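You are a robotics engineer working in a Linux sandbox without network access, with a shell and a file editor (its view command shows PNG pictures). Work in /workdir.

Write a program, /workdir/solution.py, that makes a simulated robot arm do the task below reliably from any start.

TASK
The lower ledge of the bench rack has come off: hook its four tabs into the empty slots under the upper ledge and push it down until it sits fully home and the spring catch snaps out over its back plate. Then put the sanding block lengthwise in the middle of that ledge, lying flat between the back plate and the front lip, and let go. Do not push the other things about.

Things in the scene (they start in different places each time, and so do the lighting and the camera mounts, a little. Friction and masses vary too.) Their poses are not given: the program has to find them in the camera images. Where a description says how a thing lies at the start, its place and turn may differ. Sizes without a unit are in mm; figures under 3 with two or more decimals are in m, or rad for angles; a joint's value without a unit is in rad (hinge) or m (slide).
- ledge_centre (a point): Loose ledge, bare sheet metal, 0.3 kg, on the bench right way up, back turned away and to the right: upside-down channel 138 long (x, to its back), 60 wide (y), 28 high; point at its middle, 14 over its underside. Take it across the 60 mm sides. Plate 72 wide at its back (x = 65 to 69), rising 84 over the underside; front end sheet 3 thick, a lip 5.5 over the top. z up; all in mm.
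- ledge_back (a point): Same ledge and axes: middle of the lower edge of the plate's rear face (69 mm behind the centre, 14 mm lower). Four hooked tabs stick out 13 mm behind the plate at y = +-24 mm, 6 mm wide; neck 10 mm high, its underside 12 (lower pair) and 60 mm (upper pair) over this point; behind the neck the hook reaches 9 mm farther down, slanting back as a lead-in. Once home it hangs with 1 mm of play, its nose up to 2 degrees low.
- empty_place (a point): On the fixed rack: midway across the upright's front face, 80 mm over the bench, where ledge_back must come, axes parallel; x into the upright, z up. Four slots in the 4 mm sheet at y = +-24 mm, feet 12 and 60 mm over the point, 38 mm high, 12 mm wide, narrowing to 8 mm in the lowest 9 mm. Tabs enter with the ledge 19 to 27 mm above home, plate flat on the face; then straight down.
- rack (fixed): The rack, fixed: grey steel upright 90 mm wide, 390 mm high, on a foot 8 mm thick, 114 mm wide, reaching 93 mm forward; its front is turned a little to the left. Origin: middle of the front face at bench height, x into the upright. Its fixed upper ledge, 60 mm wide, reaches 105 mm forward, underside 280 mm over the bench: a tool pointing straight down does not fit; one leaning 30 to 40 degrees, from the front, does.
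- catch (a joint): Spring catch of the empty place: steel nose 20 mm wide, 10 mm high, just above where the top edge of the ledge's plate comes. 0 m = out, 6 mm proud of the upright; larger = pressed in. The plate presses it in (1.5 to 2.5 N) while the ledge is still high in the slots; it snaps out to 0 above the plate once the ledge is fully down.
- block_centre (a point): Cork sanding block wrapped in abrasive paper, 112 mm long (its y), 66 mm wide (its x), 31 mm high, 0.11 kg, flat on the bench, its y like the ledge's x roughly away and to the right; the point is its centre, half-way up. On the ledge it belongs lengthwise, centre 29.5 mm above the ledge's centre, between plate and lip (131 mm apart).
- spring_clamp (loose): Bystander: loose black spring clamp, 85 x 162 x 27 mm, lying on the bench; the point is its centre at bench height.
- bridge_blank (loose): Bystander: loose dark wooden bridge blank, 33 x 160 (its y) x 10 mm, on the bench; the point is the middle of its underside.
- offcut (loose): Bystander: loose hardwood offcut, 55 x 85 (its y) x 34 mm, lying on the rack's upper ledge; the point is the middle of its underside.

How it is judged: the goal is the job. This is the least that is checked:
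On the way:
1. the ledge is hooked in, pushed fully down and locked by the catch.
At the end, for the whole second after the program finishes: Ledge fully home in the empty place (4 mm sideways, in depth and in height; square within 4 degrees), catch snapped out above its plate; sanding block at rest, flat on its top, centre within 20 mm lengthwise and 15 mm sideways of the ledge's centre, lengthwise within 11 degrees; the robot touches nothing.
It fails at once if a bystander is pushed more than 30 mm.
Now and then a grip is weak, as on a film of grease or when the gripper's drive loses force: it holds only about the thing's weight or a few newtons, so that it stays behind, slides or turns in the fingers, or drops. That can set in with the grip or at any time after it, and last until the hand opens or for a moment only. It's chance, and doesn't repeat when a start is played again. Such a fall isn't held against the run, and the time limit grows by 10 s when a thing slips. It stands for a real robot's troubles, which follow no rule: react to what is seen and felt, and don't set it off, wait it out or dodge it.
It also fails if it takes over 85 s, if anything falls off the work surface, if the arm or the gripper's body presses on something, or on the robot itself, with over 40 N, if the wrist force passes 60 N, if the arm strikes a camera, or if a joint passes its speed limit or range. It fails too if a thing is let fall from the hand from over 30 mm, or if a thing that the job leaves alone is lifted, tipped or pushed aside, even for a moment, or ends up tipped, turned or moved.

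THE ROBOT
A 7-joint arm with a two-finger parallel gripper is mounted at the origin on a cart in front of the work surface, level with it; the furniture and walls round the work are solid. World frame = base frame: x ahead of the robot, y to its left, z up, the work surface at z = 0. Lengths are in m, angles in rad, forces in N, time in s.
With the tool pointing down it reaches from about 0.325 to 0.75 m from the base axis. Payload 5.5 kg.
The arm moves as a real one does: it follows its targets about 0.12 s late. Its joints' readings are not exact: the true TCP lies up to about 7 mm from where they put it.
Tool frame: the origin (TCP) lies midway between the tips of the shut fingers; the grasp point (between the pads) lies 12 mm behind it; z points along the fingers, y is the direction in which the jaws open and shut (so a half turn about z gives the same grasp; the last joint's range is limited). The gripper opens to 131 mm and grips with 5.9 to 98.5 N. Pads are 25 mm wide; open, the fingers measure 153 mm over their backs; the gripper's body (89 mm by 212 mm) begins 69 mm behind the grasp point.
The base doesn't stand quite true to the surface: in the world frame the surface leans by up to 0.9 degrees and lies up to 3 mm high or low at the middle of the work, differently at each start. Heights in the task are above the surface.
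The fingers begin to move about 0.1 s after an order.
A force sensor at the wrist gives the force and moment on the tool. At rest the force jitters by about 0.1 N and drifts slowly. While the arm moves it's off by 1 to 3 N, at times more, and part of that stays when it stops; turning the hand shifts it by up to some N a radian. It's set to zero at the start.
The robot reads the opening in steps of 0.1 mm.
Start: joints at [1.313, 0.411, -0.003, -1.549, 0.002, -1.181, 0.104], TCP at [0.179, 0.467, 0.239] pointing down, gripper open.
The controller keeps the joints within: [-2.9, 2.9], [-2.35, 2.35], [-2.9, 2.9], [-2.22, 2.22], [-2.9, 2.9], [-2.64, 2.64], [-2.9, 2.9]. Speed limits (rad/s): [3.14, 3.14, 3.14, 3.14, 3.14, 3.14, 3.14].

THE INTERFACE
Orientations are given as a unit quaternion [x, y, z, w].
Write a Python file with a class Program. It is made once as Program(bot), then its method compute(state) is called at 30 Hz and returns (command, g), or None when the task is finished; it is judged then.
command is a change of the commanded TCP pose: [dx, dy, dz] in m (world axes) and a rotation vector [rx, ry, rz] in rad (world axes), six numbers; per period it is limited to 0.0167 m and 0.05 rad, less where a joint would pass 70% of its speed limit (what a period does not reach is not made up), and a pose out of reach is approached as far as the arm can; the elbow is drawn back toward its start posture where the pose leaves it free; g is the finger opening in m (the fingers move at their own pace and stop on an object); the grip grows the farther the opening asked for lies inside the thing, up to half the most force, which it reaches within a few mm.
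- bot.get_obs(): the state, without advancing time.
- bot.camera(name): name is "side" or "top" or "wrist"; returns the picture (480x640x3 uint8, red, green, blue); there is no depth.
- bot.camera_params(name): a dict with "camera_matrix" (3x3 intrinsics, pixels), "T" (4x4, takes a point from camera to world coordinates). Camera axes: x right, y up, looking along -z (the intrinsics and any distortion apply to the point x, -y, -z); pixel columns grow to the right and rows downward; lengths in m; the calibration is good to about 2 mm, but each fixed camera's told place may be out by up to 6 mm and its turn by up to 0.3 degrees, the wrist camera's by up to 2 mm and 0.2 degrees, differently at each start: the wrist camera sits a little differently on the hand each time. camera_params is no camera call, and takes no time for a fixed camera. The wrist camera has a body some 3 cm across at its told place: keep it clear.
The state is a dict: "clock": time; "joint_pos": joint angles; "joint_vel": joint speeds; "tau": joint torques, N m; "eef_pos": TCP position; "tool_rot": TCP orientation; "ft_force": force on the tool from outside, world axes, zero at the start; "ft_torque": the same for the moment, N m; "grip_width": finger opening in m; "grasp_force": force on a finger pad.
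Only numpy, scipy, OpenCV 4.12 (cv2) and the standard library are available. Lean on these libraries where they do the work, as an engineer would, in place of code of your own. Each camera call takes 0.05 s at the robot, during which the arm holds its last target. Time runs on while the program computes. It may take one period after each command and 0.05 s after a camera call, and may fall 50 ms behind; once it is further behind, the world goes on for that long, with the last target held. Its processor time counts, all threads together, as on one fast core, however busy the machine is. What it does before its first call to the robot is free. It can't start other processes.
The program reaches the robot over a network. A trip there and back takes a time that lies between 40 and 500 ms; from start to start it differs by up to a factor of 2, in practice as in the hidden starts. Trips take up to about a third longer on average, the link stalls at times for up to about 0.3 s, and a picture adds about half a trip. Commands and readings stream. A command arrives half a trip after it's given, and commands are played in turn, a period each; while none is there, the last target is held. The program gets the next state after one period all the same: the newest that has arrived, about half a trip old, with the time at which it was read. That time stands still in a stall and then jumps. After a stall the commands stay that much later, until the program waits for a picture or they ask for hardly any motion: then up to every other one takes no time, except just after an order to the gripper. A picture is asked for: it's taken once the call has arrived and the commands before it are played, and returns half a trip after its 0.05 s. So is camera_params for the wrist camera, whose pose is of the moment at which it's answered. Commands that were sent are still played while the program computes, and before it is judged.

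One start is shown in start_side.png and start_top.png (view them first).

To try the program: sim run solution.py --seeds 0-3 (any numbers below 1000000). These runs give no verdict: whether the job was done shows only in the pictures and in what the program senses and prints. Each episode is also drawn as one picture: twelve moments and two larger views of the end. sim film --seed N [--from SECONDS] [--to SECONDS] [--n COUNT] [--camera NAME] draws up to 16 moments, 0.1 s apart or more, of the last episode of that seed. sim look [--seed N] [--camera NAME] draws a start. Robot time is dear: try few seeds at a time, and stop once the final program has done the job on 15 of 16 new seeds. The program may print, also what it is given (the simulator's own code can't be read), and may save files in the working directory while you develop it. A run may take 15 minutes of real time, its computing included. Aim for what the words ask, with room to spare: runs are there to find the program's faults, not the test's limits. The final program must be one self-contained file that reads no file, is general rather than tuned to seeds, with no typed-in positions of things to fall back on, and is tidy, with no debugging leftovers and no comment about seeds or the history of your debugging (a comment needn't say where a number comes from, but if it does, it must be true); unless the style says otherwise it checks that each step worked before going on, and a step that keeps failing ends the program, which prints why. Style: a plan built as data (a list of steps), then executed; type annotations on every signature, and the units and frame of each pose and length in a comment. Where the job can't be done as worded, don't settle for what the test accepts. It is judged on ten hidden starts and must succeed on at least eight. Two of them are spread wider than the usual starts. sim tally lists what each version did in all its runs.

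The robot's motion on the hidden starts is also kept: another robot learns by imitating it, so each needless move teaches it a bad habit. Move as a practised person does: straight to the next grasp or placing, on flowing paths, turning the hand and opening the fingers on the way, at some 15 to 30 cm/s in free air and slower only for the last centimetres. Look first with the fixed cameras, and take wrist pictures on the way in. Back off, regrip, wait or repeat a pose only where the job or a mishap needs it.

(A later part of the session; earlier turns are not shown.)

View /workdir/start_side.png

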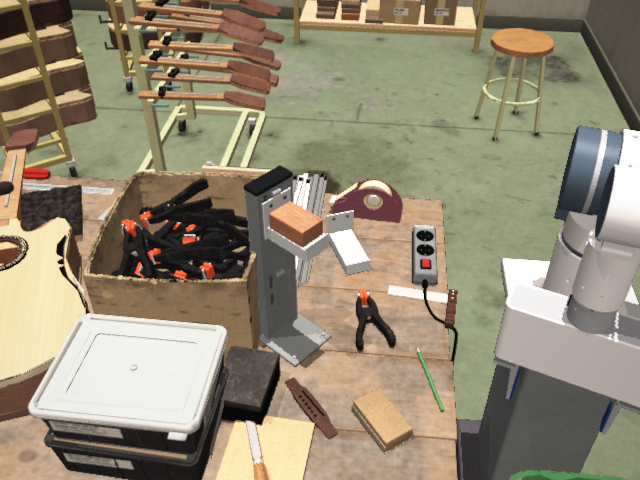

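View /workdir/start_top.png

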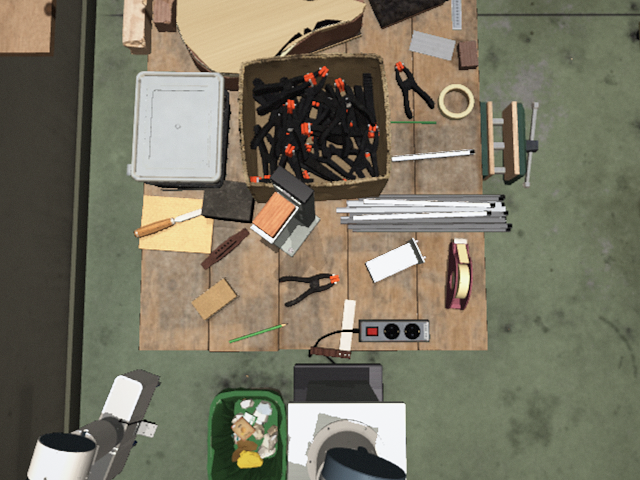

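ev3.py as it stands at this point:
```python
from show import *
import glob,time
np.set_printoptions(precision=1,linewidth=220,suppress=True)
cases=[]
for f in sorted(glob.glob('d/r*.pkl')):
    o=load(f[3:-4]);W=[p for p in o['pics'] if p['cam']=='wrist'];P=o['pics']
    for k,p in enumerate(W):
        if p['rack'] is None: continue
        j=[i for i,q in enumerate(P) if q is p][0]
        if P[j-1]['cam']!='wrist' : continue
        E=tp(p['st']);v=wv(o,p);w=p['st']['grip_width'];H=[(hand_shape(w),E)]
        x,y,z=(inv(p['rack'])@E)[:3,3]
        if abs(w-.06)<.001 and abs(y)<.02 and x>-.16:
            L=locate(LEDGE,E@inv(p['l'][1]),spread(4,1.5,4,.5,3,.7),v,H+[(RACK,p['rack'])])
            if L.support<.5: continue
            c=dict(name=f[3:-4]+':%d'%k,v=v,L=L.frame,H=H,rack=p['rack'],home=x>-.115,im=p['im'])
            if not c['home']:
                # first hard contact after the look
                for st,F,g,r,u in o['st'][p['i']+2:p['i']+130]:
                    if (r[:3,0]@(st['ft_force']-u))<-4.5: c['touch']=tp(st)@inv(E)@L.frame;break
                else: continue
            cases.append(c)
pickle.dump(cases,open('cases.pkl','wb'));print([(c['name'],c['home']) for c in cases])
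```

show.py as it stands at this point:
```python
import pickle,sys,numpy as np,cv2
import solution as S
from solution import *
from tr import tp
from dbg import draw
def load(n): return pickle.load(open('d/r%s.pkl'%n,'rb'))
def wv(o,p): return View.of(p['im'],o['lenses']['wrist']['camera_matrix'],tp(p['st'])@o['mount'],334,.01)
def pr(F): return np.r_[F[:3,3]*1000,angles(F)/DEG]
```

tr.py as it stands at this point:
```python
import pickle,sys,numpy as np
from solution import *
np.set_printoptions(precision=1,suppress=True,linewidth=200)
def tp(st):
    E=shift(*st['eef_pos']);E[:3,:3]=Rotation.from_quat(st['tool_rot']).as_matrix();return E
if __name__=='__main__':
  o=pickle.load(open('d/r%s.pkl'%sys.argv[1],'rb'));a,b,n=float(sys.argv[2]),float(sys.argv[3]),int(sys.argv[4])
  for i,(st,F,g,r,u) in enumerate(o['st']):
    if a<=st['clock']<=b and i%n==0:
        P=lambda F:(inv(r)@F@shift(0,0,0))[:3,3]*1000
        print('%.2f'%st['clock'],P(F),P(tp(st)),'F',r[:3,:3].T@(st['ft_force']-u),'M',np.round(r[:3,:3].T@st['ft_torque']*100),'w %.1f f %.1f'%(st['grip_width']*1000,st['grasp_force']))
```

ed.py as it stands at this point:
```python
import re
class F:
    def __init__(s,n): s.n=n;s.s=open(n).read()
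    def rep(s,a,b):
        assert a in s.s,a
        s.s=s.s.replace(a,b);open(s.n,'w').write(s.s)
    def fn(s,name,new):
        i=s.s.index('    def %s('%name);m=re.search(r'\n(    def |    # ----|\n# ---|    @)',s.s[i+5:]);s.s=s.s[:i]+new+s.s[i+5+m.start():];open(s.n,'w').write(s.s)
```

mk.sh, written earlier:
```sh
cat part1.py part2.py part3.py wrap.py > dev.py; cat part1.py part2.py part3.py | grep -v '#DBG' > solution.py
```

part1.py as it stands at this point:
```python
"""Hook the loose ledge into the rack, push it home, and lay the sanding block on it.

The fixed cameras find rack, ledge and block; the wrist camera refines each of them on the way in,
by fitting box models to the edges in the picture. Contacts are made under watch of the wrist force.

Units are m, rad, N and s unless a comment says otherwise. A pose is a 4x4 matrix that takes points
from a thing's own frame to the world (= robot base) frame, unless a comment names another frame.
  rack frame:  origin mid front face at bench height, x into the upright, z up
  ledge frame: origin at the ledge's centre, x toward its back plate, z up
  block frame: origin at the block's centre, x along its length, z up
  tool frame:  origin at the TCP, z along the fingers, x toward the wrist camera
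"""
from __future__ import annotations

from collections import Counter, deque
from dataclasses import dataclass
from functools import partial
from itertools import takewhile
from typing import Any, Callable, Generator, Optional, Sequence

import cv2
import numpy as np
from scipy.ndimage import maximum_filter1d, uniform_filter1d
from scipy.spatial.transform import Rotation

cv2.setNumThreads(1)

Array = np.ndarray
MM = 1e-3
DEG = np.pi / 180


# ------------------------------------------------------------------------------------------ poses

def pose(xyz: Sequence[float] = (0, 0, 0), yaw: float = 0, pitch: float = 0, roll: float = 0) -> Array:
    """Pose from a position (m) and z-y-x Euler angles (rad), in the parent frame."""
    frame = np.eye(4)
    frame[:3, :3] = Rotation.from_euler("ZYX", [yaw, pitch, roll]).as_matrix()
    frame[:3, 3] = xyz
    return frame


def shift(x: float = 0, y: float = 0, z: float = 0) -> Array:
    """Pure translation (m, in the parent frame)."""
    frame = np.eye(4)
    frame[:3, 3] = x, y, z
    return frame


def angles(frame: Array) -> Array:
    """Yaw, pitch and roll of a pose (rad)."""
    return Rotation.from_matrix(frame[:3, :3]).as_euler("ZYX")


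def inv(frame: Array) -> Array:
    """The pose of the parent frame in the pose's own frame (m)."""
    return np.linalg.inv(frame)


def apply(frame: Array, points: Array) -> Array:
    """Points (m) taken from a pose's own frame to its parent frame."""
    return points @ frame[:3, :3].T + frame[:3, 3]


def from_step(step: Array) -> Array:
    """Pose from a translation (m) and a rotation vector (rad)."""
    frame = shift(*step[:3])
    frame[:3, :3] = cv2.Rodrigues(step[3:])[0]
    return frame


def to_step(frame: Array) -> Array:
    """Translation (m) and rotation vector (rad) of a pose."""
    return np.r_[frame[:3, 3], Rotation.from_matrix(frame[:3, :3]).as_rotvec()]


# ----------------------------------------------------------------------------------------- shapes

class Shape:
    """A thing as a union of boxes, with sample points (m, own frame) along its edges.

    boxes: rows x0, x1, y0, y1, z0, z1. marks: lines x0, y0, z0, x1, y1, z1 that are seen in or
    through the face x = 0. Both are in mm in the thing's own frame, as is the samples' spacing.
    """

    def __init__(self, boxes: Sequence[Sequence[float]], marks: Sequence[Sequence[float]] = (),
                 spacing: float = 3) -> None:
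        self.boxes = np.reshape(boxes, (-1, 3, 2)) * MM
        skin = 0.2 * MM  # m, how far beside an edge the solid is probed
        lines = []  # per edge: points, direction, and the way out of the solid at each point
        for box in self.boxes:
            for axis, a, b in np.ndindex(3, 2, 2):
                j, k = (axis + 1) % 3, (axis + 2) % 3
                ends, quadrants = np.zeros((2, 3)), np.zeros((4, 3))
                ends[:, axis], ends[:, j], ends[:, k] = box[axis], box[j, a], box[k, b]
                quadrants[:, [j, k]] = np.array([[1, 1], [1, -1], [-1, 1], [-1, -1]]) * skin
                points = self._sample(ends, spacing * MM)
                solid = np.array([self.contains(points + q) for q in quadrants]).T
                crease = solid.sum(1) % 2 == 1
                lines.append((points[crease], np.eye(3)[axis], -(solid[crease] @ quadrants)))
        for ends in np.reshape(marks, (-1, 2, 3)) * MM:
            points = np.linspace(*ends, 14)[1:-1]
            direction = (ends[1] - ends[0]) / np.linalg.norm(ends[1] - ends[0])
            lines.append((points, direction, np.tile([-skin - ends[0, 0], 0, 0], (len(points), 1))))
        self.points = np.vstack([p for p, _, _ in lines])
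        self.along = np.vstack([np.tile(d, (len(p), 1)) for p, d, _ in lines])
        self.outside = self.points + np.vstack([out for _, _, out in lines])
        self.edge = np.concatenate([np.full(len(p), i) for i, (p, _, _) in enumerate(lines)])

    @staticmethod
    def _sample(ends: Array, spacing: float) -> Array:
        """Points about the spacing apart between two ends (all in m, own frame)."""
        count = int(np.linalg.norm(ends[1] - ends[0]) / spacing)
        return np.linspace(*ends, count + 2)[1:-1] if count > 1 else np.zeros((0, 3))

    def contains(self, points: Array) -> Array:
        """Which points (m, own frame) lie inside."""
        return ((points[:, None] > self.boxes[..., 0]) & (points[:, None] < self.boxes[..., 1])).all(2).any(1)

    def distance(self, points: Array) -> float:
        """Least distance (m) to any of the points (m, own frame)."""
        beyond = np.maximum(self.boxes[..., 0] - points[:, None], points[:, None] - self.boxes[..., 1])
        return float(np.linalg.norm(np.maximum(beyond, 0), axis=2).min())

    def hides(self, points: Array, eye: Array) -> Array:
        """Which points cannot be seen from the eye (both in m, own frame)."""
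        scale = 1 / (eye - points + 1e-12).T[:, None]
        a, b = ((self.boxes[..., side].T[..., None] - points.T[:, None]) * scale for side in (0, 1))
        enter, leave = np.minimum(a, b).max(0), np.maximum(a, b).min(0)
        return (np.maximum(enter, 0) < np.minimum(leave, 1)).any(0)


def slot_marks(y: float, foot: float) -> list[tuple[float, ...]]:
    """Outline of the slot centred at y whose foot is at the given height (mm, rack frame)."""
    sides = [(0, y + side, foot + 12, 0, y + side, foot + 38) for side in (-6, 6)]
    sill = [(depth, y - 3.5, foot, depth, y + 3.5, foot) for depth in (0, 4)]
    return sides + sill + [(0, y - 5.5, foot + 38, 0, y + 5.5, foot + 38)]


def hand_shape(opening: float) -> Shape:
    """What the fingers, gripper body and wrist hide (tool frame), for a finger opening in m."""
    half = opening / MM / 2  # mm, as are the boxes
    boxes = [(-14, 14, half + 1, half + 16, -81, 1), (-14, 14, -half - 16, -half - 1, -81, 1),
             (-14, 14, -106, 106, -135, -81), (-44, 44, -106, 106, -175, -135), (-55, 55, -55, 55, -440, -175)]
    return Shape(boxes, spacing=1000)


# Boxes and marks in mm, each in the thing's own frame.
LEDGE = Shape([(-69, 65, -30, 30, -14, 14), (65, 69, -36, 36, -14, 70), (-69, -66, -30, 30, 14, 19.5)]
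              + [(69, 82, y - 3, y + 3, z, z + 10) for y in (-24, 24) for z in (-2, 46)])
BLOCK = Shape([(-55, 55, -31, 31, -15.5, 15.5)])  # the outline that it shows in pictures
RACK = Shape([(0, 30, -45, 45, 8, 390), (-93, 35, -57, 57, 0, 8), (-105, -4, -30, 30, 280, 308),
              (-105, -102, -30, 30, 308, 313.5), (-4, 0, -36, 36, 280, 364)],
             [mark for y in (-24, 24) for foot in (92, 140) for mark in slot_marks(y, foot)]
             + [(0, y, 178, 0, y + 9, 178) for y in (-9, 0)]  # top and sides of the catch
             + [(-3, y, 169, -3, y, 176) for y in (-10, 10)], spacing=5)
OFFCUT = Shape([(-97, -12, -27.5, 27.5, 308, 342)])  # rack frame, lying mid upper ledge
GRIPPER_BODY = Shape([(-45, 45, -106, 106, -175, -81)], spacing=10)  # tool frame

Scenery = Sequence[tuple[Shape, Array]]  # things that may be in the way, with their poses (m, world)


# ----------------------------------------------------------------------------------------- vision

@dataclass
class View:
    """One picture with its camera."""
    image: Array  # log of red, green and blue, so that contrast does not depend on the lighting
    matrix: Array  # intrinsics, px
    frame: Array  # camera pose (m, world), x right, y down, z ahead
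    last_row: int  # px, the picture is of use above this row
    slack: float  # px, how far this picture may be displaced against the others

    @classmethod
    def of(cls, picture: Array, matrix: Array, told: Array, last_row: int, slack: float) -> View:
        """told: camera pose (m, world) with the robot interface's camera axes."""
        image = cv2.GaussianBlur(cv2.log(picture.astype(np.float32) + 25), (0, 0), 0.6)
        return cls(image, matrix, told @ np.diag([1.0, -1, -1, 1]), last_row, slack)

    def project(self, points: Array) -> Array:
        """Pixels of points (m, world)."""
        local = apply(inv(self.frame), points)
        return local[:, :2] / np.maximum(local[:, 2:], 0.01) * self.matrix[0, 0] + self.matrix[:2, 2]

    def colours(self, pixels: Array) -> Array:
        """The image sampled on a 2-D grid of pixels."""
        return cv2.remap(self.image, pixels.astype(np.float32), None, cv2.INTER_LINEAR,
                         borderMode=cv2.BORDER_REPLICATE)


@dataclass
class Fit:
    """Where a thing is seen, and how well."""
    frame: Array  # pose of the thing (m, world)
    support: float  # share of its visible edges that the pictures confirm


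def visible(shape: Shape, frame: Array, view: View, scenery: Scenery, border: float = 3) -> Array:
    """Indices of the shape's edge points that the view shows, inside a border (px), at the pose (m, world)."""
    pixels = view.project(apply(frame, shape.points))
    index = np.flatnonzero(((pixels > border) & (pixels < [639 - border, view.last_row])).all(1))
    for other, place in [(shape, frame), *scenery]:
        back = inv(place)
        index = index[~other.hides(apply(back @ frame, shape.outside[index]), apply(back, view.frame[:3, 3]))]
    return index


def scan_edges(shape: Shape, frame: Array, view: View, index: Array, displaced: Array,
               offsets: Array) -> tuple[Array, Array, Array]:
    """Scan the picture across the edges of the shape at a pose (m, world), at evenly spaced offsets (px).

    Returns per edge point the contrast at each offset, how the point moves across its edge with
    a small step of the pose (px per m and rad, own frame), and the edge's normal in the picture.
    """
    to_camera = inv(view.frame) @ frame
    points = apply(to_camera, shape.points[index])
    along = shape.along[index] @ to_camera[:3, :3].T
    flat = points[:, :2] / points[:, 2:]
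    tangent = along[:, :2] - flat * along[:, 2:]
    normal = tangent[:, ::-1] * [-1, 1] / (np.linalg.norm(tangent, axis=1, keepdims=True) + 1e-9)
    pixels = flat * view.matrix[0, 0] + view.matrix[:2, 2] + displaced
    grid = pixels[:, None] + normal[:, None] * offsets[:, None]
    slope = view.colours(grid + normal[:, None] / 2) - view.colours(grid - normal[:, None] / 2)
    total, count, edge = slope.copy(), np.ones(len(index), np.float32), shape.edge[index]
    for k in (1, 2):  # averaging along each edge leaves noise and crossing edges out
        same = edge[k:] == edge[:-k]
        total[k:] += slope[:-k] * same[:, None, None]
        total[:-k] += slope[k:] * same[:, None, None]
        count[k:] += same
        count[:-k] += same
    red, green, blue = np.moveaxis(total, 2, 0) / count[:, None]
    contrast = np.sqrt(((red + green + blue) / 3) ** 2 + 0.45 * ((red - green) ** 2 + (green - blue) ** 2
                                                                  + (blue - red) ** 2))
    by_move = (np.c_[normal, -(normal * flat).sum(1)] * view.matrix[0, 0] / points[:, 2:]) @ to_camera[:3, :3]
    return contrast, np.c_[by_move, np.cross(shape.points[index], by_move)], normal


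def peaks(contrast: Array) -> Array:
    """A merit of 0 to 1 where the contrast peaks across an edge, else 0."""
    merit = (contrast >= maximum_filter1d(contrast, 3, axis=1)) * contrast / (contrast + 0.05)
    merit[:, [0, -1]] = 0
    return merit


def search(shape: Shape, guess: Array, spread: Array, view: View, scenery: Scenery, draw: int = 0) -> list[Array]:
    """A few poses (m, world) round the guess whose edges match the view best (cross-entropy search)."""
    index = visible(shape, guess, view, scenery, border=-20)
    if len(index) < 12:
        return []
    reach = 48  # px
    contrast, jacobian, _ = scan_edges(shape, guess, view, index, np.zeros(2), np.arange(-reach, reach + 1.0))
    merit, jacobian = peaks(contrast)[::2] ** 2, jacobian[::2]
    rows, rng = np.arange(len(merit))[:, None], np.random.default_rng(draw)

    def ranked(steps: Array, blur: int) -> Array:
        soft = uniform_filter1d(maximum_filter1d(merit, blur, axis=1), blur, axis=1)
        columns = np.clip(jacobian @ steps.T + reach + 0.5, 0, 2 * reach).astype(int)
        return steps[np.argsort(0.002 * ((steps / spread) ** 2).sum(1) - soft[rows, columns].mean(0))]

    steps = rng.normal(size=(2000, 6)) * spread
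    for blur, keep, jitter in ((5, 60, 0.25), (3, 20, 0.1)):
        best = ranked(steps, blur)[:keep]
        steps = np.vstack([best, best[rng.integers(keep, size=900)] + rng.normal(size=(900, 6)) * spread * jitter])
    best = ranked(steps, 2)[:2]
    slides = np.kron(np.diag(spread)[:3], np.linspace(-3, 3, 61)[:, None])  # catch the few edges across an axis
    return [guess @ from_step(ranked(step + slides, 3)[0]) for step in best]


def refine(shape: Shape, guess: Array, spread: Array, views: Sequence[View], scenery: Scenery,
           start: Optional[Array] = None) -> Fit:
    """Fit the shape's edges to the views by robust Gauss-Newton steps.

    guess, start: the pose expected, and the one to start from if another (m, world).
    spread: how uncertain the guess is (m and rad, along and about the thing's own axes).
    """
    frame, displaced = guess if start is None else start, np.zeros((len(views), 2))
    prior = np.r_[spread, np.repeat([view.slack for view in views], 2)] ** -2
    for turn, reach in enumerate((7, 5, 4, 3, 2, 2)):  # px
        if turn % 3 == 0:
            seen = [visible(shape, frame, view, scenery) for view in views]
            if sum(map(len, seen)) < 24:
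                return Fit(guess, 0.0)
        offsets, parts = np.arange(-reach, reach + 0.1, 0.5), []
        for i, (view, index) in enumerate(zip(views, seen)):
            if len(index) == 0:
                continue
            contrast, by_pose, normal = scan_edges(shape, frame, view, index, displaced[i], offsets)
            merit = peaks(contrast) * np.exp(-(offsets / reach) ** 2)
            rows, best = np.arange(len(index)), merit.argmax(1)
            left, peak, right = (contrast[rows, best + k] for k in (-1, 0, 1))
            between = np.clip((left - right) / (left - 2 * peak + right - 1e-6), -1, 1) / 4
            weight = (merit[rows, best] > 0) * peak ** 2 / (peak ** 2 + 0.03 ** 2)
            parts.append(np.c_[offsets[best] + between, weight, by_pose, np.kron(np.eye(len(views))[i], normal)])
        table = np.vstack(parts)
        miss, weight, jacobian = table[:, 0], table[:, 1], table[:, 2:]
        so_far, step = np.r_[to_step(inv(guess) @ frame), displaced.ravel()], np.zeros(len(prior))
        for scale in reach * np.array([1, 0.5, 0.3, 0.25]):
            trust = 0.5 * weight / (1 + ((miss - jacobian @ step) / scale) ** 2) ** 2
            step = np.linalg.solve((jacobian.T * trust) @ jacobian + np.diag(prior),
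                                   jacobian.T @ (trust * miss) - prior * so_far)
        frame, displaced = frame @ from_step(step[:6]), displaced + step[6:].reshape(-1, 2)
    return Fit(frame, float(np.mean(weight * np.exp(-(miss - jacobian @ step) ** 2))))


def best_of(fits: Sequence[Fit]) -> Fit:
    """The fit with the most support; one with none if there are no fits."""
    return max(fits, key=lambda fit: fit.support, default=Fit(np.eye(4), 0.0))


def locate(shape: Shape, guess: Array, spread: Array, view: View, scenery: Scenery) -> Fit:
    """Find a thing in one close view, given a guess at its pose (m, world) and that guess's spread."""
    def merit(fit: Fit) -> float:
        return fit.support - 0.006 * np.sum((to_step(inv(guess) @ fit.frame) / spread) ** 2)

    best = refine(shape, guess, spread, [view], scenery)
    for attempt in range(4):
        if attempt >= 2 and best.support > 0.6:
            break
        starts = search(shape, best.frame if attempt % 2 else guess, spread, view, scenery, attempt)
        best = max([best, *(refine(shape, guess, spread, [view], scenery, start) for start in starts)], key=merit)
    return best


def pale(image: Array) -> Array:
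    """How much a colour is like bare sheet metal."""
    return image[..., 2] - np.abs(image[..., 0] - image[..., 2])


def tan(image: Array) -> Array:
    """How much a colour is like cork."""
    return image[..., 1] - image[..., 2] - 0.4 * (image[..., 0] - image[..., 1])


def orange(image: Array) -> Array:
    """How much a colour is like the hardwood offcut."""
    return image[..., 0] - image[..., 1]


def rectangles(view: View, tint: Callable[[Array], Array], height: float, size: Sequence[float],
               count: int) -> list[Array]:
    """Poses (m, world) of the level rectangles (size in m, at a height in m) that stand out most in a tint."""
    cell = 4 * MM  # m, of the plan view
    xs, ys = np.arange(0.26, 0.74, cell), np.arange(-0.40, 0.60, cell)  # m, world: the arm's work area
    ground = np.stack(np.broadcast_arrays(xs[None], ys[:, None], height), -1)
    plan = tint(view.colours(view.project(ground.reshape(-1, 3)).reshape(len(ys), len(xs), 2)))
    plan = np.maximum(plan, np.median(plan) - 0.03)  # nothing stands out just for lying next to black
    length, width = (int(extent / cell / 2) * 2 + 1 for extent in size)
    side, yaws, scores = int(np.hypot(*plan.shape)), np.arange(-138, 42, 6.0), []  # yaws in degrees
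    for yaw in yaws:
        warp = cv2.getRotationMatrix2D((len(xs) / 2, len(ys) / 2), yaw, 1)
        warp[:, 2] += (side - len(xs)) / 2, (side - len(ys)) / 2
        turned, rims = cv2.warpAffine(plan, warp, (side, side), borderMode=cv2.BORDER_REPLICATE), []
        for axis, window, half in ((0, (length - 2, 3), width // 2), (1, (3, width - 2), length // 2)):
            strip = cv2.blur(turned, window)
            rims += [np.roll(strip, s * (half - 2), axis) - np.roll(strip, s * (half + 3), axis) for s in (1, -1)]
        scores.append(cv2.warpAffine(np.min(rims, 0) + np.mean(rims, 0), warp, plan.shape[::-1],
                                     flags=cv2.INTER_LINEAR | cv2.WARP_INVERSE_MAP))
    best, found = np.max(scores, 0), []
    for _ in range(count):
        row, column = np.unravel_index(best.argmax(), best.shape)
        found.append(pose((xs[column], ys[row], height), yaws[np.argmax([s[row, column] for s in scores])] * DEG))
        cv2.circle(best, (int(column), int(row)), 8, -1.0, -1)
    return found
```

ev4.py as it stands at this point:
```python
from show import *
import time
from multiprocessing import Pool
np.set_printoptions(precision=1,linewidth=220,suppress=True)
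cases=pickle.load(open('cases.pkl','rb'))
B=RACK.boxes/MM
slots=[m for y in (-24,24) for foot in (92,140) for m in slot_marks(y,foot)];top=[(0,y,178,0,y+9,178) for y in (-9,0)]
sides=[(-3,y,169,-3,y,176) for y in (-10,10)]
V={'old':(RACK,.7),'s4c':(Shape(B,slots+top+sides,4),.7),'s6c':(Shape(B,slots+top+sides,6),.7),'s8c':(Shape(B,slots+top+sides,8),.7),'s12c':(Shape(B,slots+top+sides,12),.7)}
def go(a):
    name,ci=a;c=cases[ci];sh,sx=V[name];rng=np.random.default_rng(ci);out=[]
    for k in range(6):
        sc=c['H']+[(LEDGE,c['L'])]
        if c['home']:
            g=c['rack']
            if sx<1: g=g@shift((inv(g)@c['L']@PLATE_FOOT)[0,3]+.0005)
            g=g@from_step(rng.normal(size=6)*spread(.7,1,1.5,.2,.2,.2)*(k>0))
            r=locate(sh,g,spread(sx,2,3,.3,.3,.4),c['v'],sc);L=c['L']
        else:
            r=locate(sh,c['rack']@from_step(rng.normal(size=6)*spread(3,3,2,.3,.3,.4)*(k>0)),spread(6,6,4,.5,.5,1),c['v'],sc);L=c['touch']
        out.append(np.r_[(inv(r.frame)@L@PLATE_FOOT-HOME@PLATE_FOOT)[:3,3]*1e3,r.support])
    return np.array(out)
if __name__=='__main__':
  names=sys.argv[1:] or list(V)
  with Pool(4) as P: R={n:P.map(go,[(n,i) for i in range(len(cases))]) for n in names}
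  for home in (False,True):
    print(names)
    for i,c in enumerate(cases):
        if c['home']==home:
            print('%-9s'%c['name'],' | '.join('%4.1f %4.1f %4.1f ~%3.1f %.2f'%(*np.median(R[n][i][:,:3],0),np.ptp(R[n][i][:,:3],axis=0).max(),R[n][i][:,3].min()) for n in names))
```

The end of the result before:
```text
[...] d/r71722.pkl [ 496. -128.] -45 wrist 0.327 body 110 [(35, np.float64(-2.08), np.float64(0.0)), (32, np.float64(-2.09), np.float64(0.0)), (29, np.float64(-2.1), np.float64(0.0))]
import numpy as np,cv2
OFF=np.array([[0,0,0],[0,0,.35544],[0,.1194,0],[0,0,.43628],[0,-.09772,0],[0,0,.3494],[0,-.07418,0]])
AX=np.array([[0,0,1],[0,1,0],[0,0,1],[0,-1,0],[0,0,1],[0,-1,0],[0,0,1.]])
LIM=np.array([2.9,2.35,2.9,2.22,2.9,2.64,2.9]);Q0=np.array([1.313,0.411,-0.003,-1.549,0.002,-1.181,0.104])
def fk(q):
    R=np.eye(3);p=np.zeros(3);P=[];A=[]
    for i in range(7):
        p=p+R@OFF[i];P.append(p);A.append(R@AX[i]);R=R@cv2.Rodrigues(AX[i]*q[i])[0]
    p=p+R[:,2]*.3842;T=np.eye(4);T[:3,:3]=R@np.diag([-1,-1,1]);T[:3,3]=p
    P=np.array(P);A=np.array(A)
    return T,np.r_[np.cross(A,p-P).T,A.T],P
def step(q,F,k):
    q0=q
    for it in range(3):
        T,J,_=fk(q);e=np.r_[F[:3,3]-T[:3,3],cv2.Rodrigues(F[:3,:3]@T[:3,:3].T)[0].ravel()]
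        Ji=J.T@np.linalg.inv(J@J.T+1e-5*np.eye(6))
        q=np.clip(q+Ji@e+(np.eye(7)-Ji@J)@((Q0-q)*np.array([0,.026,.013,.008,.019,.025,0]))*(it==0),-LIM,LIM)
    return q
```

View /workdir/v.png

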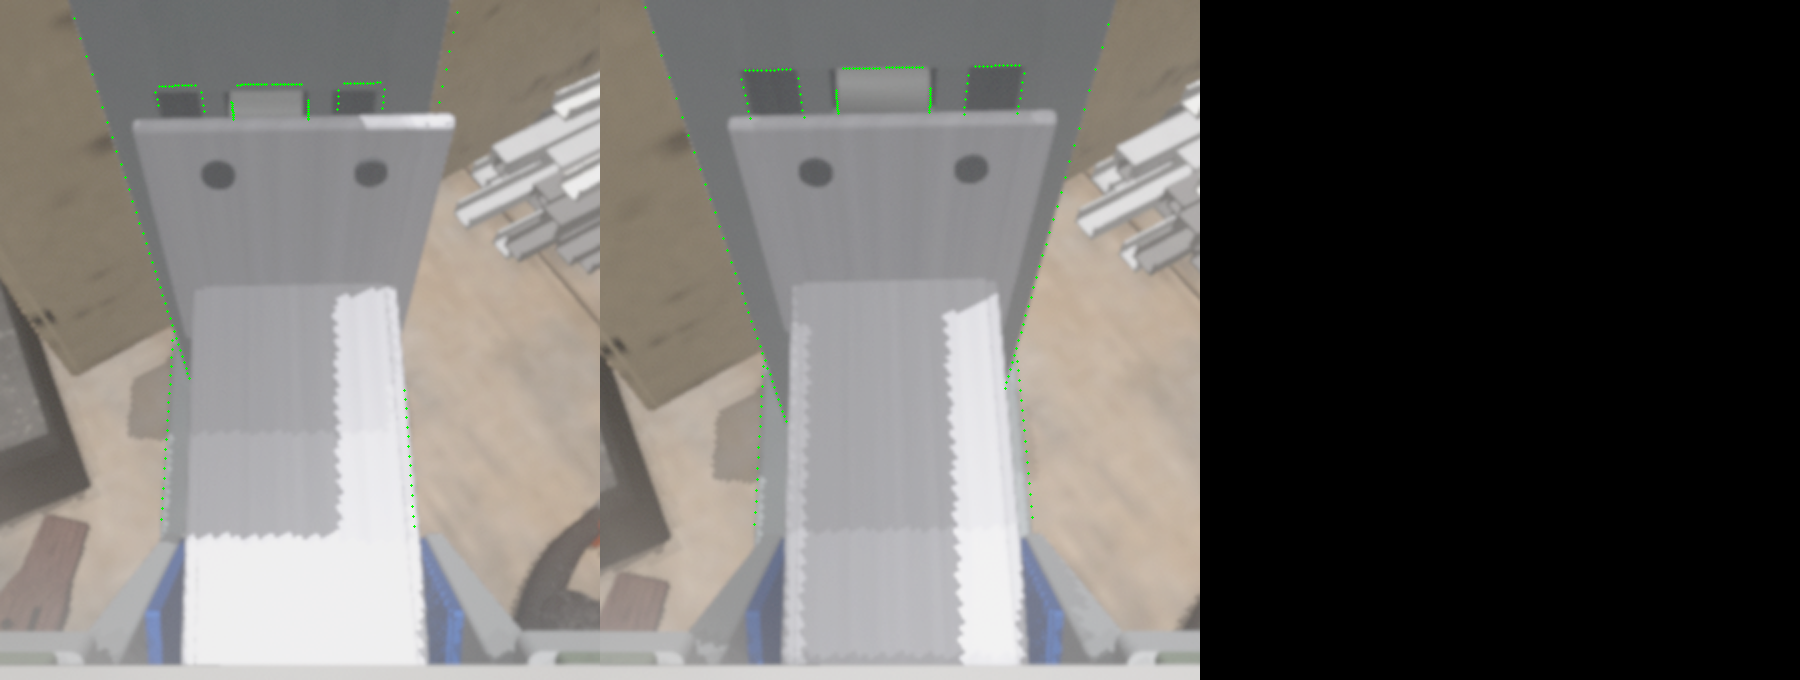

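```bash
cd /workdir && python ev3.py > /dev/null; cat > v3.py <<'E'
from show import *
np.set_printoptions(precision=1,linewidth=220,suppress=True)
c=[c for c in pickle.load(open('cases.pkl','rb')) if c['name']=='91499:1'][0];v=c['v'];sc=c['H']+[(LEDGE,c['L'])]
rng=np.random.default_rng(0);sp=spread(6,6,4,.5,.5,1);r0=locate(RACK,c['rack'],sp,v,sc);out=[]
for k in range(150):
    r=refine(RACK,c['rack'],sp,[v],sc,r0.frame@from_step(rng.normal(size=6)*spread(2,2,2,.3,.3,.5)))
    out.append((round(r.support,2),pr(inv(r0.frame)@r.frame),r))
out.sort(key=lambda a:-a[0]);print(r0.support)
for a in out[:60:5]: print(a[:2])
ims=[]
for r in (r0,out[0][2]):
    im=cv2.resize(c['im'][:300,220:420,::-1],None,fx=4,fy=4,interpolation=cv2.INTER_CUBIC);im=(255*(im/255.)**.6).astype(np.uint8)
    for q in v.project(apply(r.frame,RACK.points[visible(RACK,r.frame,v,sc)])): cv2.circle(im,(int((q[0]-220+.5)*4),int((q[1]+.5)*4)),1,(0,255,0),-1)
    for q in v.project(apply(c['L'],LEDGE.points[visible(LEDGE,c['L'],v,c['H'])])): cv2.circle(im,(int((q[0]-220+.5)*4),int((q[1]+.5)*4)),1,(0,0,255),-1)
    ims.append(im)
cv2.imwrite('v.png',np.hstack(ims))
o=load('91499');p=[p for p in o['pics'] if p['cam']=='wrist'][1]
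print(p['st']['clock'],p['st']['eef_pos']*1e3,np.array(p['st']['joint_vel'])*100)
for q in o['st'][p['i']-3:p['i']+10]: print('%.2f'%q[0]['clock'],q[0]['eef_pos']*1e3,q[1][:3,3]*1e3)
E
python v3.py; python tr.py 91499 7.3 9.7 3 | cut -c1-110
```

View /workdir/v.png

```text
0.6628146412940881
(0.78, array([ 3.6,  1.1, -5.2, -0.2,  0.1, -0.1]))
(0.78, array([ 3.7,  1.1, -5.3, -0.2,  0.1, -0.1]))
(0.78, array([ 3.7,  1.1, -5.3, -0.2,  0.1, -0.1]))
(0.78, array([ 3.7,  1.1, -5.3, -0.2,  0.1, -0.1]))
(0.78, array([ 3.7,  1.1, -5.3, -0.2,  0.1, -0.1]))
(0.78, array([ 3.7,  1.1, -5.3, -0.2,  0.1, -0.1]))
(0.78, array([ 3.7,  1.1, -5.3, -0.2,  0.1, -0.1]))
(0.78, array([ 3.7,  1.2, -5.4, -0.2,  0.1, -0.1]))
(0.78, array([ 3.7,  1.2, -5.4, -0.2,  0.1, -0.1]))
(0.78, array([ 3.6,  1.1, -5.3, -0.2,  0.1, -0.1]))
(0.78, array([ 3.7,  1.1, -5.3, -0.2,  0.1, -0.1]))
(0.78, array([ 3.6,  1.1, -5.3, -0.2,  0.1, -0.1]))
7.2917 [528.3 199.8 123.3] [-0.2  3.5 -1.6 -0.   3.2  0.5 -1.9]
6.97 [526.9 204.2 122.9] [528.1 203.4 122.4]
7.01 [527.7 204.1 123.5] [528.1 203.4 122.4]
7.04 [528.3 204.2 124. ] [528.1 203.4 122.4]
7.08 [528.5 204.2 124.3] [528.3 199.8 123.3]
7.42 [527.9 199.6 122.4] [528.4 199.8 123.3]
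7.47 [527.8 199.7 122.3] [528.6 199.8 123.2]
7.50 [527.7 199.7 122.3] [529.  199.7 123. ]
7.53 [527.8 199.9 122.3] [529.7 199.7 122.8]
7.57 [528.  200.2 122.4] [530.5 199.7 122.5]
7.60 [528.2 200.5 122.5] [531.5 199.6 122.1]
7.63 [528.2 200.7 122.6] [532.6 199.6 121.7]
7.67 [528.4 200.9 122.6] [533.7 199.6 121.2]
7.69 [528.6 201.2 122.6] [534.8 199.5 120.8]
7.42 [-116.6   -5.5  121.3] [-116.9   -5.9  120.4] F [-0.1  0.4  0. ] M [ -2. 127.   2.] w 60.0 f 48.9
7.53 [-115.5   -4.8  120.8] [-117.2   -5.6  120.3] F [ 0.1  0.  -0.3] M [ -6. 127.  -1.] w 60.0 f 48.9
7.63 [-112.9   -3.5  119.7] [-117.2   -4.7  120.6] F [ 0.  -0.   0.4] M [ -5. 126.   0.] w 60.0 f 48.9
7.73 [-110.    -1.9  118.5] [-117.    -3.3  120.7] F [ 0.2 -0.4  0.3] M [ -8. 124.  -2.] w 60.0 f 48.8
7.83 [-107.1   -0.4  117.3] [-116.5   -0.2  120.4] F [-0.4  0.5 -0.3] M [ -1. 133.   4.] w 60.0 f 48.9
7.93 [-104.5    0.9  116.2] [-113.1    0.1  119.9] F [0.3 0.  0.1] M [ -1. 126.   2.] w 60.0 f 48.9
8.03 [-102.7    1.4  115.8] [-109.3   -0.7  118.9] F [ 0.6 -0.2 -0.3] M [ -2. 128.   2.] w 60.0 f 48.9
8.13 [-101.4    1.4  115.8] [-105.4   -1.4  117.8] F [ 0.4 -0.1 -0.5] M [  0. 128.  -0.] w 60.0 f 48.9
8.23 [-100.2    1.4  115.8] [-102.6   -1.2  117.2] F [ 0.6 -0.4 -0. ] M [  1. 127.   1.] w 60.0 f 48.9
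8.32 [-99.    1.4 115.8] [-101.2   -0.4  116.8] F [ 0.4 -0.2  0.2] M [  0. 125.  -1.] w 60.0 f 48.9
8.43 [-97.8   1.4 115.8] [-100.9    1.1  116. ] F [0.4 0.2 0.2] M [  3. 129.   4.] w 60.0 f 48.9
8.53 [-96.6   1.4 115.8] [-100.     1.3  115.5] F [ 0.7 -0.1 -0.1] M [  2. 127.   2.] w 60.0 f 48.9
8.63 [-95.4   1.4 115.8] [-99.2   1.1 114.9] F [ 0.3 -0.1 -0.1] M [  0. 129.   2.] w 60.0 f 48.9
8.73 [-94.2   1.4 115.8] [-98.5   0.9 114.6] F [ 0.2 -0.1  0.3] M [ -1. 127.   1.] w 60.0 f 48.9
8.83 [-93.    1.4 115.8] [-97.6   1.3 114.5] F [-0.  -0.2  0.1] M [ -1. 128.   1.] w 60.0 f 48.9
8.93 [-91.9   1.4 115.8] [-96.7   2.2 114.5] F [-0.1 -0.1 -0. ] M [  2. 128.   1.] w 60.0 f 48.9
9.03 [-90.9   1.4 115.8] [-95.8   2.6 114.5] F [ 0.  -0.1  0.1] M [  1. 126.   1.] w 60.0 f 48.9
9.13 [-90.1   1.4 115.8] [-94.5   2.5 114.9] F [-0.2  0.2 -0.7] M [  4. 148.   3.] w 60.0 f 48.9
9.23 [-89.4   1.4 115.8] [-93.    1.8 115.4] F [-0.6  0.7 -2.8] M [  8. 197.  22.] w 60.0 f 48.9
9.33 [-88.7   1.4 115.8] [-92.2   1.8 115.7] F [-1.2  1.1 -3.8] M [ 13. 234.  38.] w 60.0 f 49.0
9.43 [-87.9   1.4 115.8] [-91.4   1.9 115.9] F [-2.5  1.6 -5. ] M [ 13. 290.  45.] w 60.0 f 49.0
9.53 [-87.2   1.4 115.8] [-90.7   1.8 115.8] F [-3.   1.8 -5.2] M [ 17. 299.  50.] w 60.0 f 49.0
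9.62 [-86.5   1.4 115.8] [-89.9   1.8 115.9] F [-3.1  2.7 -5.7] M [ 22. 322.  64.] w 60.0 f 49.0
```

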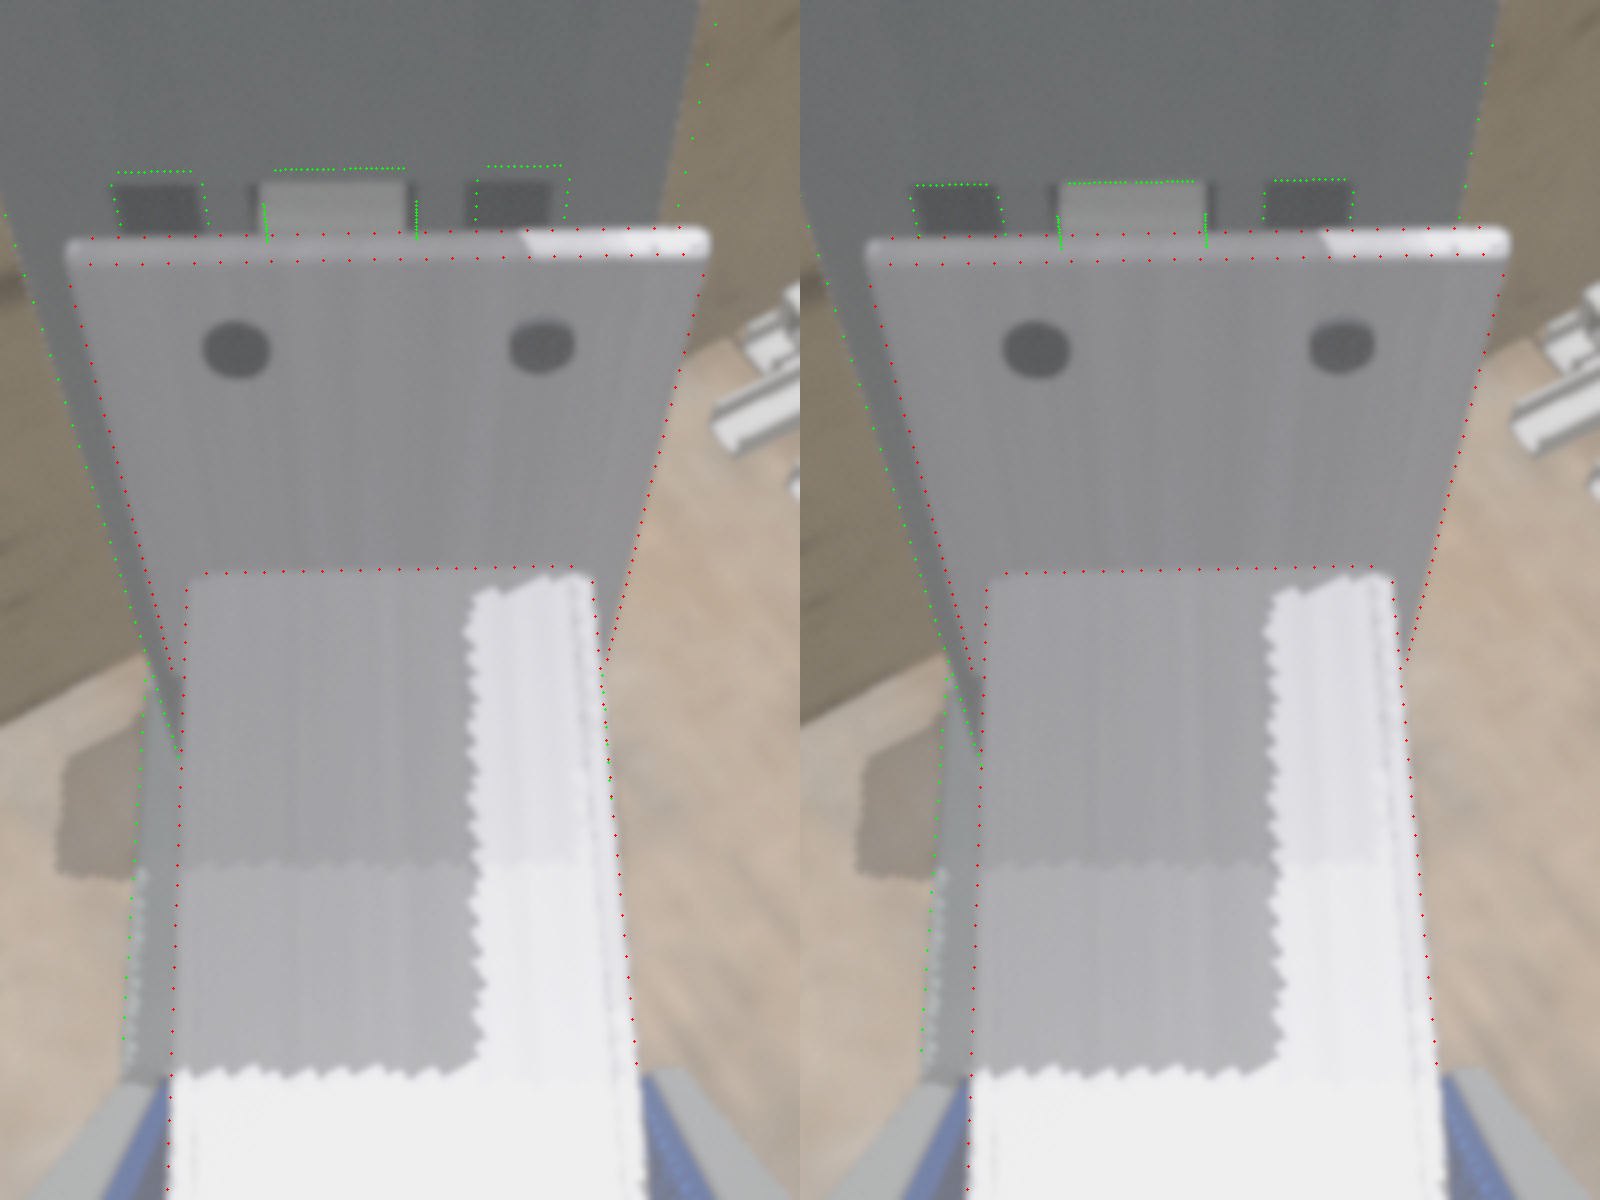

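```bash
cd /workdir && cat > v4.py <<'E'
from show import *
import time
np.set_printoptions(precision=1,linewidth=220,suppress=True)
c=[c for c in pickle.load(open('cases.pkl','rb')) if c['name']=='91499:1'][0];v=c['v'];sc=c['H']+[(LEDGE,c['L'])]
sp=spread(6,6,4,.5,.5,1);g=c['rack'];R=S.refine;V=S.visible
def ref(sh,g,sp,vs,sc,start=None):
    t=time.process_time();r=R(sh,g,sp,vs,sc,start);t=time.process_time()-t
    print('start',None if start is None else pr(inv(g)@start),'->',pr(inv(g)@r.frame),'%.2f'%r.support,'n',len(V(sh,g if start is None else start,v,sc)),len(V(sh,r.frame,v,sc)),'%.0f ms'%(t*1e3));return r
S.refine=ref
t=time.process_time();r=S.locate(RACK,g,sp,v,sc);print(time.process_time()-t)
for k in range(3): r=ref(RACK,g,sp,[v],sc,r.frame)
E
OMP_NUM_THREADS=1 python v4.py
```

```text
start None -> [ 2.1  0.9 -0.9 -0.1  0.   0.4] 0.22 n 175 170 11 ms
start [-23.6   0.4  -1.1   0.5  -0.1  -0.1] -> [-18.    0.9  -1.4  -0.3  -0.6   0.2] 0.37 n 111 138 7 ms
start [-22.2   1.6  -4.4   0.4   0.8  -0.1] -> [-13.3   2.3  -8.5  -0.4  -0.6   0.1] 0.47 n 94 90 6 ms
start [ -7.8   2.4 -12.9  -1.2  -0.8  -0.5] -> [-13.9   2.3  -8.7  -0.3  -0.5   0.1] 0.51 n 88 79 6 ms
start [ -7.5   2.4 -13.1  -1.1  -1.   -0.4] -> [-11.4   1.9  -5.6  -0.1  -0.7  -0.2] 0.59 n 81 132 6 ms
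start [-12.    0.4  -8.7   0.4  -0.7  -0.5] -> [-10.7   1.5  -2.1   0.2  -0.2  -0.7] 0.66 n 122 158 7 ms
start [ -9.3   3.  -12.8  -0.5   0.1  -0.8] -> [-12.8   2.5  -9.8  -0.5  -0.5   0. ] 0.54 n 122 78 6 ms
0.08738558599999996
start [-10.7   1.5  -2.1   0.2  -0.2  -0.7] -> [-7.   2.6 -7.4  0.  -0.1 -0.7] 0.78 n 158 149 6 ms
start [-7.   2.6 -7.4  0.  -0.1 -0.7] -> [-7.   2.6 -7.3 -0.  -0.1 -0.8] 0.78 n 149 149 6 ms
start [-7.   2.6 -7.3 -0.  -0.1 -0.8] -> [-7.   2.6 -7.3  0.  -0.1 -0.7] 0.78 n 149 150 6 ms
```

```bash
cd /workdir && python - <<'E'
from ed import F
f=F('part1.py')
i=f.s.index("    best = refine(shape, guess, spread, [view], scenery)\n    for attempt");j=f.s.index('def pale')
f.rep(f.s[i:j],'''    def settle(start: Array) -> Fit:
        """Refine twice, as the first round may bring other edges into view."""
        return refine(shape, guess, spread, [view], scenery, refine(shape, guess, spread, [view], scenery, start).frame)

    best = settle(guess)
    for attempt in range(4):
        if attempt >= 2 and best.support > 0.6:
            break
        starts = search(shape, best.frame if attempt % 2 else guess, spread, view, scenery, attempt)
        best = max([best, *map(settle, starts)], key=merit)
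    return settle(best.frame)


''')
g=F('ev4.py');i=g.s.index("V={");j=g.s.index("\ndef go");g.rep(g.s[i:j],"V={'now':(RACK,.99)}");g.rep("spread(sx,2,3,","spread(sx,2,2.5,");g.rep("range(6)","range(12)")
E
sh mk.sh; OMP_NUM_THREADS=1 python ev4.py; python - <<'E'
from show import *
import glob,kin
np.set_printoptions(precision=0,linewidth=220,suppress=True)
for f in sorted(glob.glob('d/r*.pkl')):
    o=load(f[3:-4]);print(f,np.array([np.linalg.norm((kin.fk(np.array(p['st']['joint_pos']))[1]@p['st']['joint_vel'])[:3])*1e3 for p in o['pics'] if p['cam']=='wrist']))
E
```

```text
['now']
10476:1   -1.5  0.8 23.1 ~3.5 0.60
2043:1    -1.9 -0.9 21.7 ~1.6 0.62
2043:4    -6.9  1.1 19.6 ~4.8 0.56
2043:8    -4.9 -0.7 22.3 ~2.0 0.43
22039:1   -3.5  0.6 21.8 ~0.5 0.75
23556:2   -0.5  0.7 21.1 ~2.0 0.58
28937:1   -1.0 -0.5 21.6 ~1.1 0.67
37720:1    0.4 -0.1 22.8 ~10.7 0.36
4617:1    -0.8  0.1 21.0 ~7.9 0.49
49010:8   -0.2 -1.5 21.0 ~2.5 0.67
63060:1    0.2  0.1 21.5 ~1.9 0.69
68632:1   -0.1 -0.9 22.4 ~9.3 0.39
70734:1   -1.9 -0.6 23.4 ~1.5 0.73
72005:1   -0.1  0.2 22.9 ~1.8 0.66
74181:1   -1.4  0.1 23.0 ~0.6 0.66
85548:4    0.4 -0.3 18.7 ~1.3 0.62
91499:1   -1.4 -0.5 29.4 ~12.2 0.57
97432:1   -7.3 -0.2 22.8 ~1.9 0.60
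['now']
10476:2    0.9 -0.9 -1.3 ~1.0 0.63
2043:2    -0.4 -1.2  1.9 ~1.5 0.55
2043:9    -0.3 -0.1  1.9 ~1.7 0.54
22039:2   -1.0 -1.2  1.1 ~0.7 0.70
23556:3    0.4 -1.2  1.4 ~0.3 0.72
28937:2    0.6 -0.9 -1.0 ~0.6 0.65
37720:2    0.5 -0.7  1.4 ~0.7 0.72
4617:2    -0.1 -0.7  1.5 ~0.6 0.71
49010:9    0.6  0.3 -1.1 ~0.7 0.68
63060:2   -0.2 -0.8  0.9 ~0.7 0.69
68632:2    0.2 -1.0  1.2 ~0.7 0.71
70734:2    0.2 -0.6 -0.5 ~0.8 0.73
71722:2   -1.6 -1.6  7.1 ~0.5 0.67
72005:2    0.0 -0.9  2.1 ~0.5 0.70
74181:2    0.4 -1.1 -0.9 ~1.1 0.63
85548:5   -0.1 -0.7 15.5 ~14.6 0.62
85548:7    0.2 -0.8  1.8 ~16.0 0.64
91499:2    0.8 -1.8  4.3 ~0.4 0.71
97432:2   -0.5 -3.6 22.9 ~5.4 0.32
97432:3    1.2  0.3 -4.3 ~6.9 0.28
d/r10476.pkl [10.  4.  1. 10.  2.  7.  4.  9.  1.  5.  1.  5.]
d/r2043.pkl [ 8.  9. 10.  2.  2.  0.  1.  6. 14.  3.  5.  3.  2.  3.  1. 24.  8.]
d/r22039.pkl [15.  5.  7. 17.  3.  2. 10.  8.]
d/r23556.pkl [14.  1.  3.  5. 12. 15.  1. 10. 28.]
d/r28937.pkl [12.  6.  1.  6.  6. 10.]
d/r37720.pkl [18. 16.  5.  7.  7.  6.]
d/r4617.pkl [11. 12.  4.  9.  6.  0.  6. 10.  2. 13.  5.]
d/r49010.pkl [ 3.  1.  1. 13.  1.  7.  0.  5.  8.  1. 11. 17.  2.]
d/r63060.pkl [ 3.  7.  1. 12. 18.  2.]
d/r68632.pkl [ 8.  8.  2. 11.  5.  2.]
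d/r70734.pkl [10. 21.  5.  4.  1.  2.]
d/r71722.pkl [4. 8. 1.]
d/r72005.pkl [10. 17.  5.  7.  3. 13.]
d/r74181.pkl [10.  6.  0.  7.  4.  8.]
d/r85548.pkl [17.  1.  2.  2. 15.  9.  1.  3.  5.  5.  6.]
d/r91499.pkl [17. 19.  3.]
d/r97432.pkl [27.  6.  1.  6.]
```

```bash
cd /workdir && python - <<'E'
from ed import F
f=F('part1.py')
f.rep("    support: float  # share of its visible edges that the pictures confirm\n","    support: float  # share of its visible edges that the pictures confirm\n    count: int = 0  # of the edge points that this rests on\n")
f.rep("np.exp(-(miss - jacobian @ step) ** 2))))","np.exp(-(miss - jacobian @ step) ** 2))), len(miss))")
f.rep('''    def merit(fit: Fit) -> float:
        return fit.support - 0.006 * np.sum((to_step(inv(guess) @ fit.frame) / spread) ** 2)
''','''    usual = max(24, len(visible(shape, guess, view, scenery)))

    def merit(fit: Fit) -> float:
        """Edges confirmed beyond chance, less a price for straying from the guess."""
        return (fit.support - 0.3) * fit.count / usual - 0.006 * np.sum((to_step(inv(guess) @ fit.frame) / spread) ** 2)
''')
f.rep("best.support > 0.6:","best.support > 0.68:")
E
sh mk.sh; OMP_NUM_THREADS=1 python ev4.py; python - <<'E'
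from show import *
import glob
np.set_printoptions(precision=1,linewidth=220,suppress=True);A=[];B=[];Bk=[]
for f in sorted(glob.glob('d/r*.pkl')):
    o=load(f[3:-4]);W=[p for p in o['pics'] if p['cam']=='wrist']
    if '97432' in f: continue
    a=(W[1]['l'][0]-W[0]['l'][0])[:3,3]*1e3;b=(o['st'][-1][3]-W[0]['rack'])[:3,3]*1e3
    k=[p for p in W if p['b'][1] is not None];c=(k[0]['b'][0]-W[0]['b'][0])[:3,3]*1e3 if k else a*np.nan
    print(f,'L' if W[0]['l'][0][1,3]>0 else 'R',a,b,c);A.append(a);B.append(b);Bk.append(c)
A=np.array(A);B=np.array(B);Bk=np.array(Bk)
for g in (0,.5,.7,.85,1): print(g,np.sqrt(((B-g*A)**2).mean(0)),np.abs(B-g*A).max(0),'block',np.sqrt(np.nanmean((Bk-g*A)**2,0)))
E
```

```text
['now']
10476:1   -1.5  0.8 23.1 ~3.5 0.60
2043:1    -1.9 -0.9 21.7 ~1.6 0.62
2043:4    -6.9  1.1 19.6 ~4.8 0.56
2043:8    -4.9 -0.7 22.3 ~2.0 0.43
22039:1   -3.5  0.6 21.8 ~0.5 0.75
23556:2   -0.5  0.7 21.1 ~2.0 0.58
28937:1   -1.0 -0.5 21.6 ~1.1 0.67
37720:1    0.4 -0.1 22.8 ~10.7 0.36
4617:1    -0.8  0.1 22.4 ~6.3 0.46
49010:8   -0.2 -1.5 21.0 ~2.5 0.67
63060:1    0.2  0.1 21.5 ~1.9 0.69
68632:1   -0.5 -0.8 25.8 ~9.3 0.39
70734:1   -1.9 -0.6 23.4 ~1.5 0.73
72005:1   -0.0  0.2 22.9 ~1.8 0.66
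74181:1   -1.4  0.1 23.0 ~0.6 0.66
85548:4    0.3 -0.3 18.7 ~1.3 0.62
91499:1   -1.5 -0.5 29.4 ~12.5 0.63
97432:1   -7.4 -0.2 22.9 ~1.9 0.60
['now']
10476:2    0.9 -0.9 -1.3 ~1.0 0.63
2043:2    -0.4 -1.2  1.9 ~1.5 0.55
2043:9    -0.3 -0.1  1.9 ~1.7 0.54
22039:2   -1.0 -1.2  1.1 ~0.7 0.70
23556:3    0.4 -1.2  1.4 ~0.3 0.72
28937:2    0.6 -0.9 -1.0 ~0.6 0.65
37720:2    0.5 -0.7  1.4 ~0.7 0.72
4617:2    -0.1 -0.7  1.5 ~0.6 0.71
49010:9    0.6  0.3 -1.1 ~0.7 0.68
63060:2   -0.2 -0.8  0.9 ~0.7 0.69
68632:2    0.2 -1.0  1.2 ~0.7 0.71
70734:2    0.2 -0.6 -0.5 ~0.8 0.73
71722:2   -1.6 -1.6  7.1 ~0.5 0.66
72005:2    0.0 -0.9  2.1 ~0.5 0.70
74181:2    0.4 -1.1 -0.9 ~1.1 0.63
85548:5   -0.1 -0.6  8.8 ~14.6 0.50
85548:7    0.2 -0.8  1.8 ~8.2 0.46
91499:2    0.8 -1.8  4.3 ~0.4 0.71
97432:2   -0.5 -3.6 22.9 ~5.0 0.31
97432:3    1.2  0.3 -4.3 ~6.9 0.28
d/r10476.pkl R [ -6.6 -18.8   1.3] [ -8.6 -14.3   1. ] [ -5.3 -11.5  -7. ]
d/r2043.pkl L [-2.1 -8.3 -6.2] [ -3.4 -10.3  -4.5] [-8.  -4.7 -4.7]
d/r22039.pkl L [-0.6 -8.7  4.5] [ -6.3 -10.7  -0.6] [-12.   -8.7   2.8]
d/r23556.pkl L [  1.  -12.5  -0.3] [ -3.1 -10.8   1.1] [-7.4 -9.3 -5.4]
d/r28937.pkl L [ 1.3 -5.6 -1. ] [-4.6 -5.  -2.8] [-5.3 -0.1 -2.8]
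d/r37720.pkl L [-4.8 -9.4  2. ] [ -8.8 -16.   -1. ] [0. 0. 0.]
d/r4617.pkl L [ 1.9 -6.6 -4. ] [-1.4 -5.4 -2.5] [-7.2 -0.9 -2.1]
d/r49010.pkl R [-2.4 -3.1 -2.9] [-2.2 -3.8 -3.5] [ 4.2 -3.8 -5.9]
d/r63060.pkl R [ -2.8 -12.4  -0.3] [ -3.  -12.9  -2.6] [  2.  -10.5   2.6]
d/r68632.pkl R [ -0.5 -13.3   0.4] [  0.2 -11.6  -0.1] [ 2.7 -6.8  1.2]
d/r70734.pkl L [  5.3 -15.4  -1.3] [  1.9 -10.1   2.8] [-1.  -7.3 -1.8]
d/r71722.pkl R [ -8.2 -18.9  -1.8] [ -5.1 -16.    0.4] [nan nan nan]
d/r72005.pkl L [-1.8 -6.9 -2.6] [-3.2 -7.1 -4.9] [ -8.5  -8.4 -10.1]
d/r74181.pkl L [  3.  -18.1  -4.6] [ -1.6 -17.7  -4. ] [ -6.  -20.8  -6.8]
d/r85548.pkl L [  0.6 -12.2  -0.4] [ -0.9 -10.   -1.5] [-6.7 -8.8 -8. ]
d/r91499.pkl L [  2.6 -19.1  -0.6] [ -1.5 -10.2  -5.6] [nan nan nan]
0 [ 4.3 11.4  2.9] [ 8.8 17.7  5.6] block [6.3 9.  5.2]
0.5 [3.4 5.5 2.4] [ 6.4 11.3  5.3] block [6.5 4.3 4.5]
0.7 [3.3 3.6 2.4] [5.9 9.4 5.2] block [6.6 3.7 4.3]
0.85 [3.3 3.  2.4] [5.8 7.9 5.1] block [6.8 4.1 4.3]
1 [3.4 3.5 2.6] [5.9 8.9 5.1] block [7.  5.1 4.2]
```

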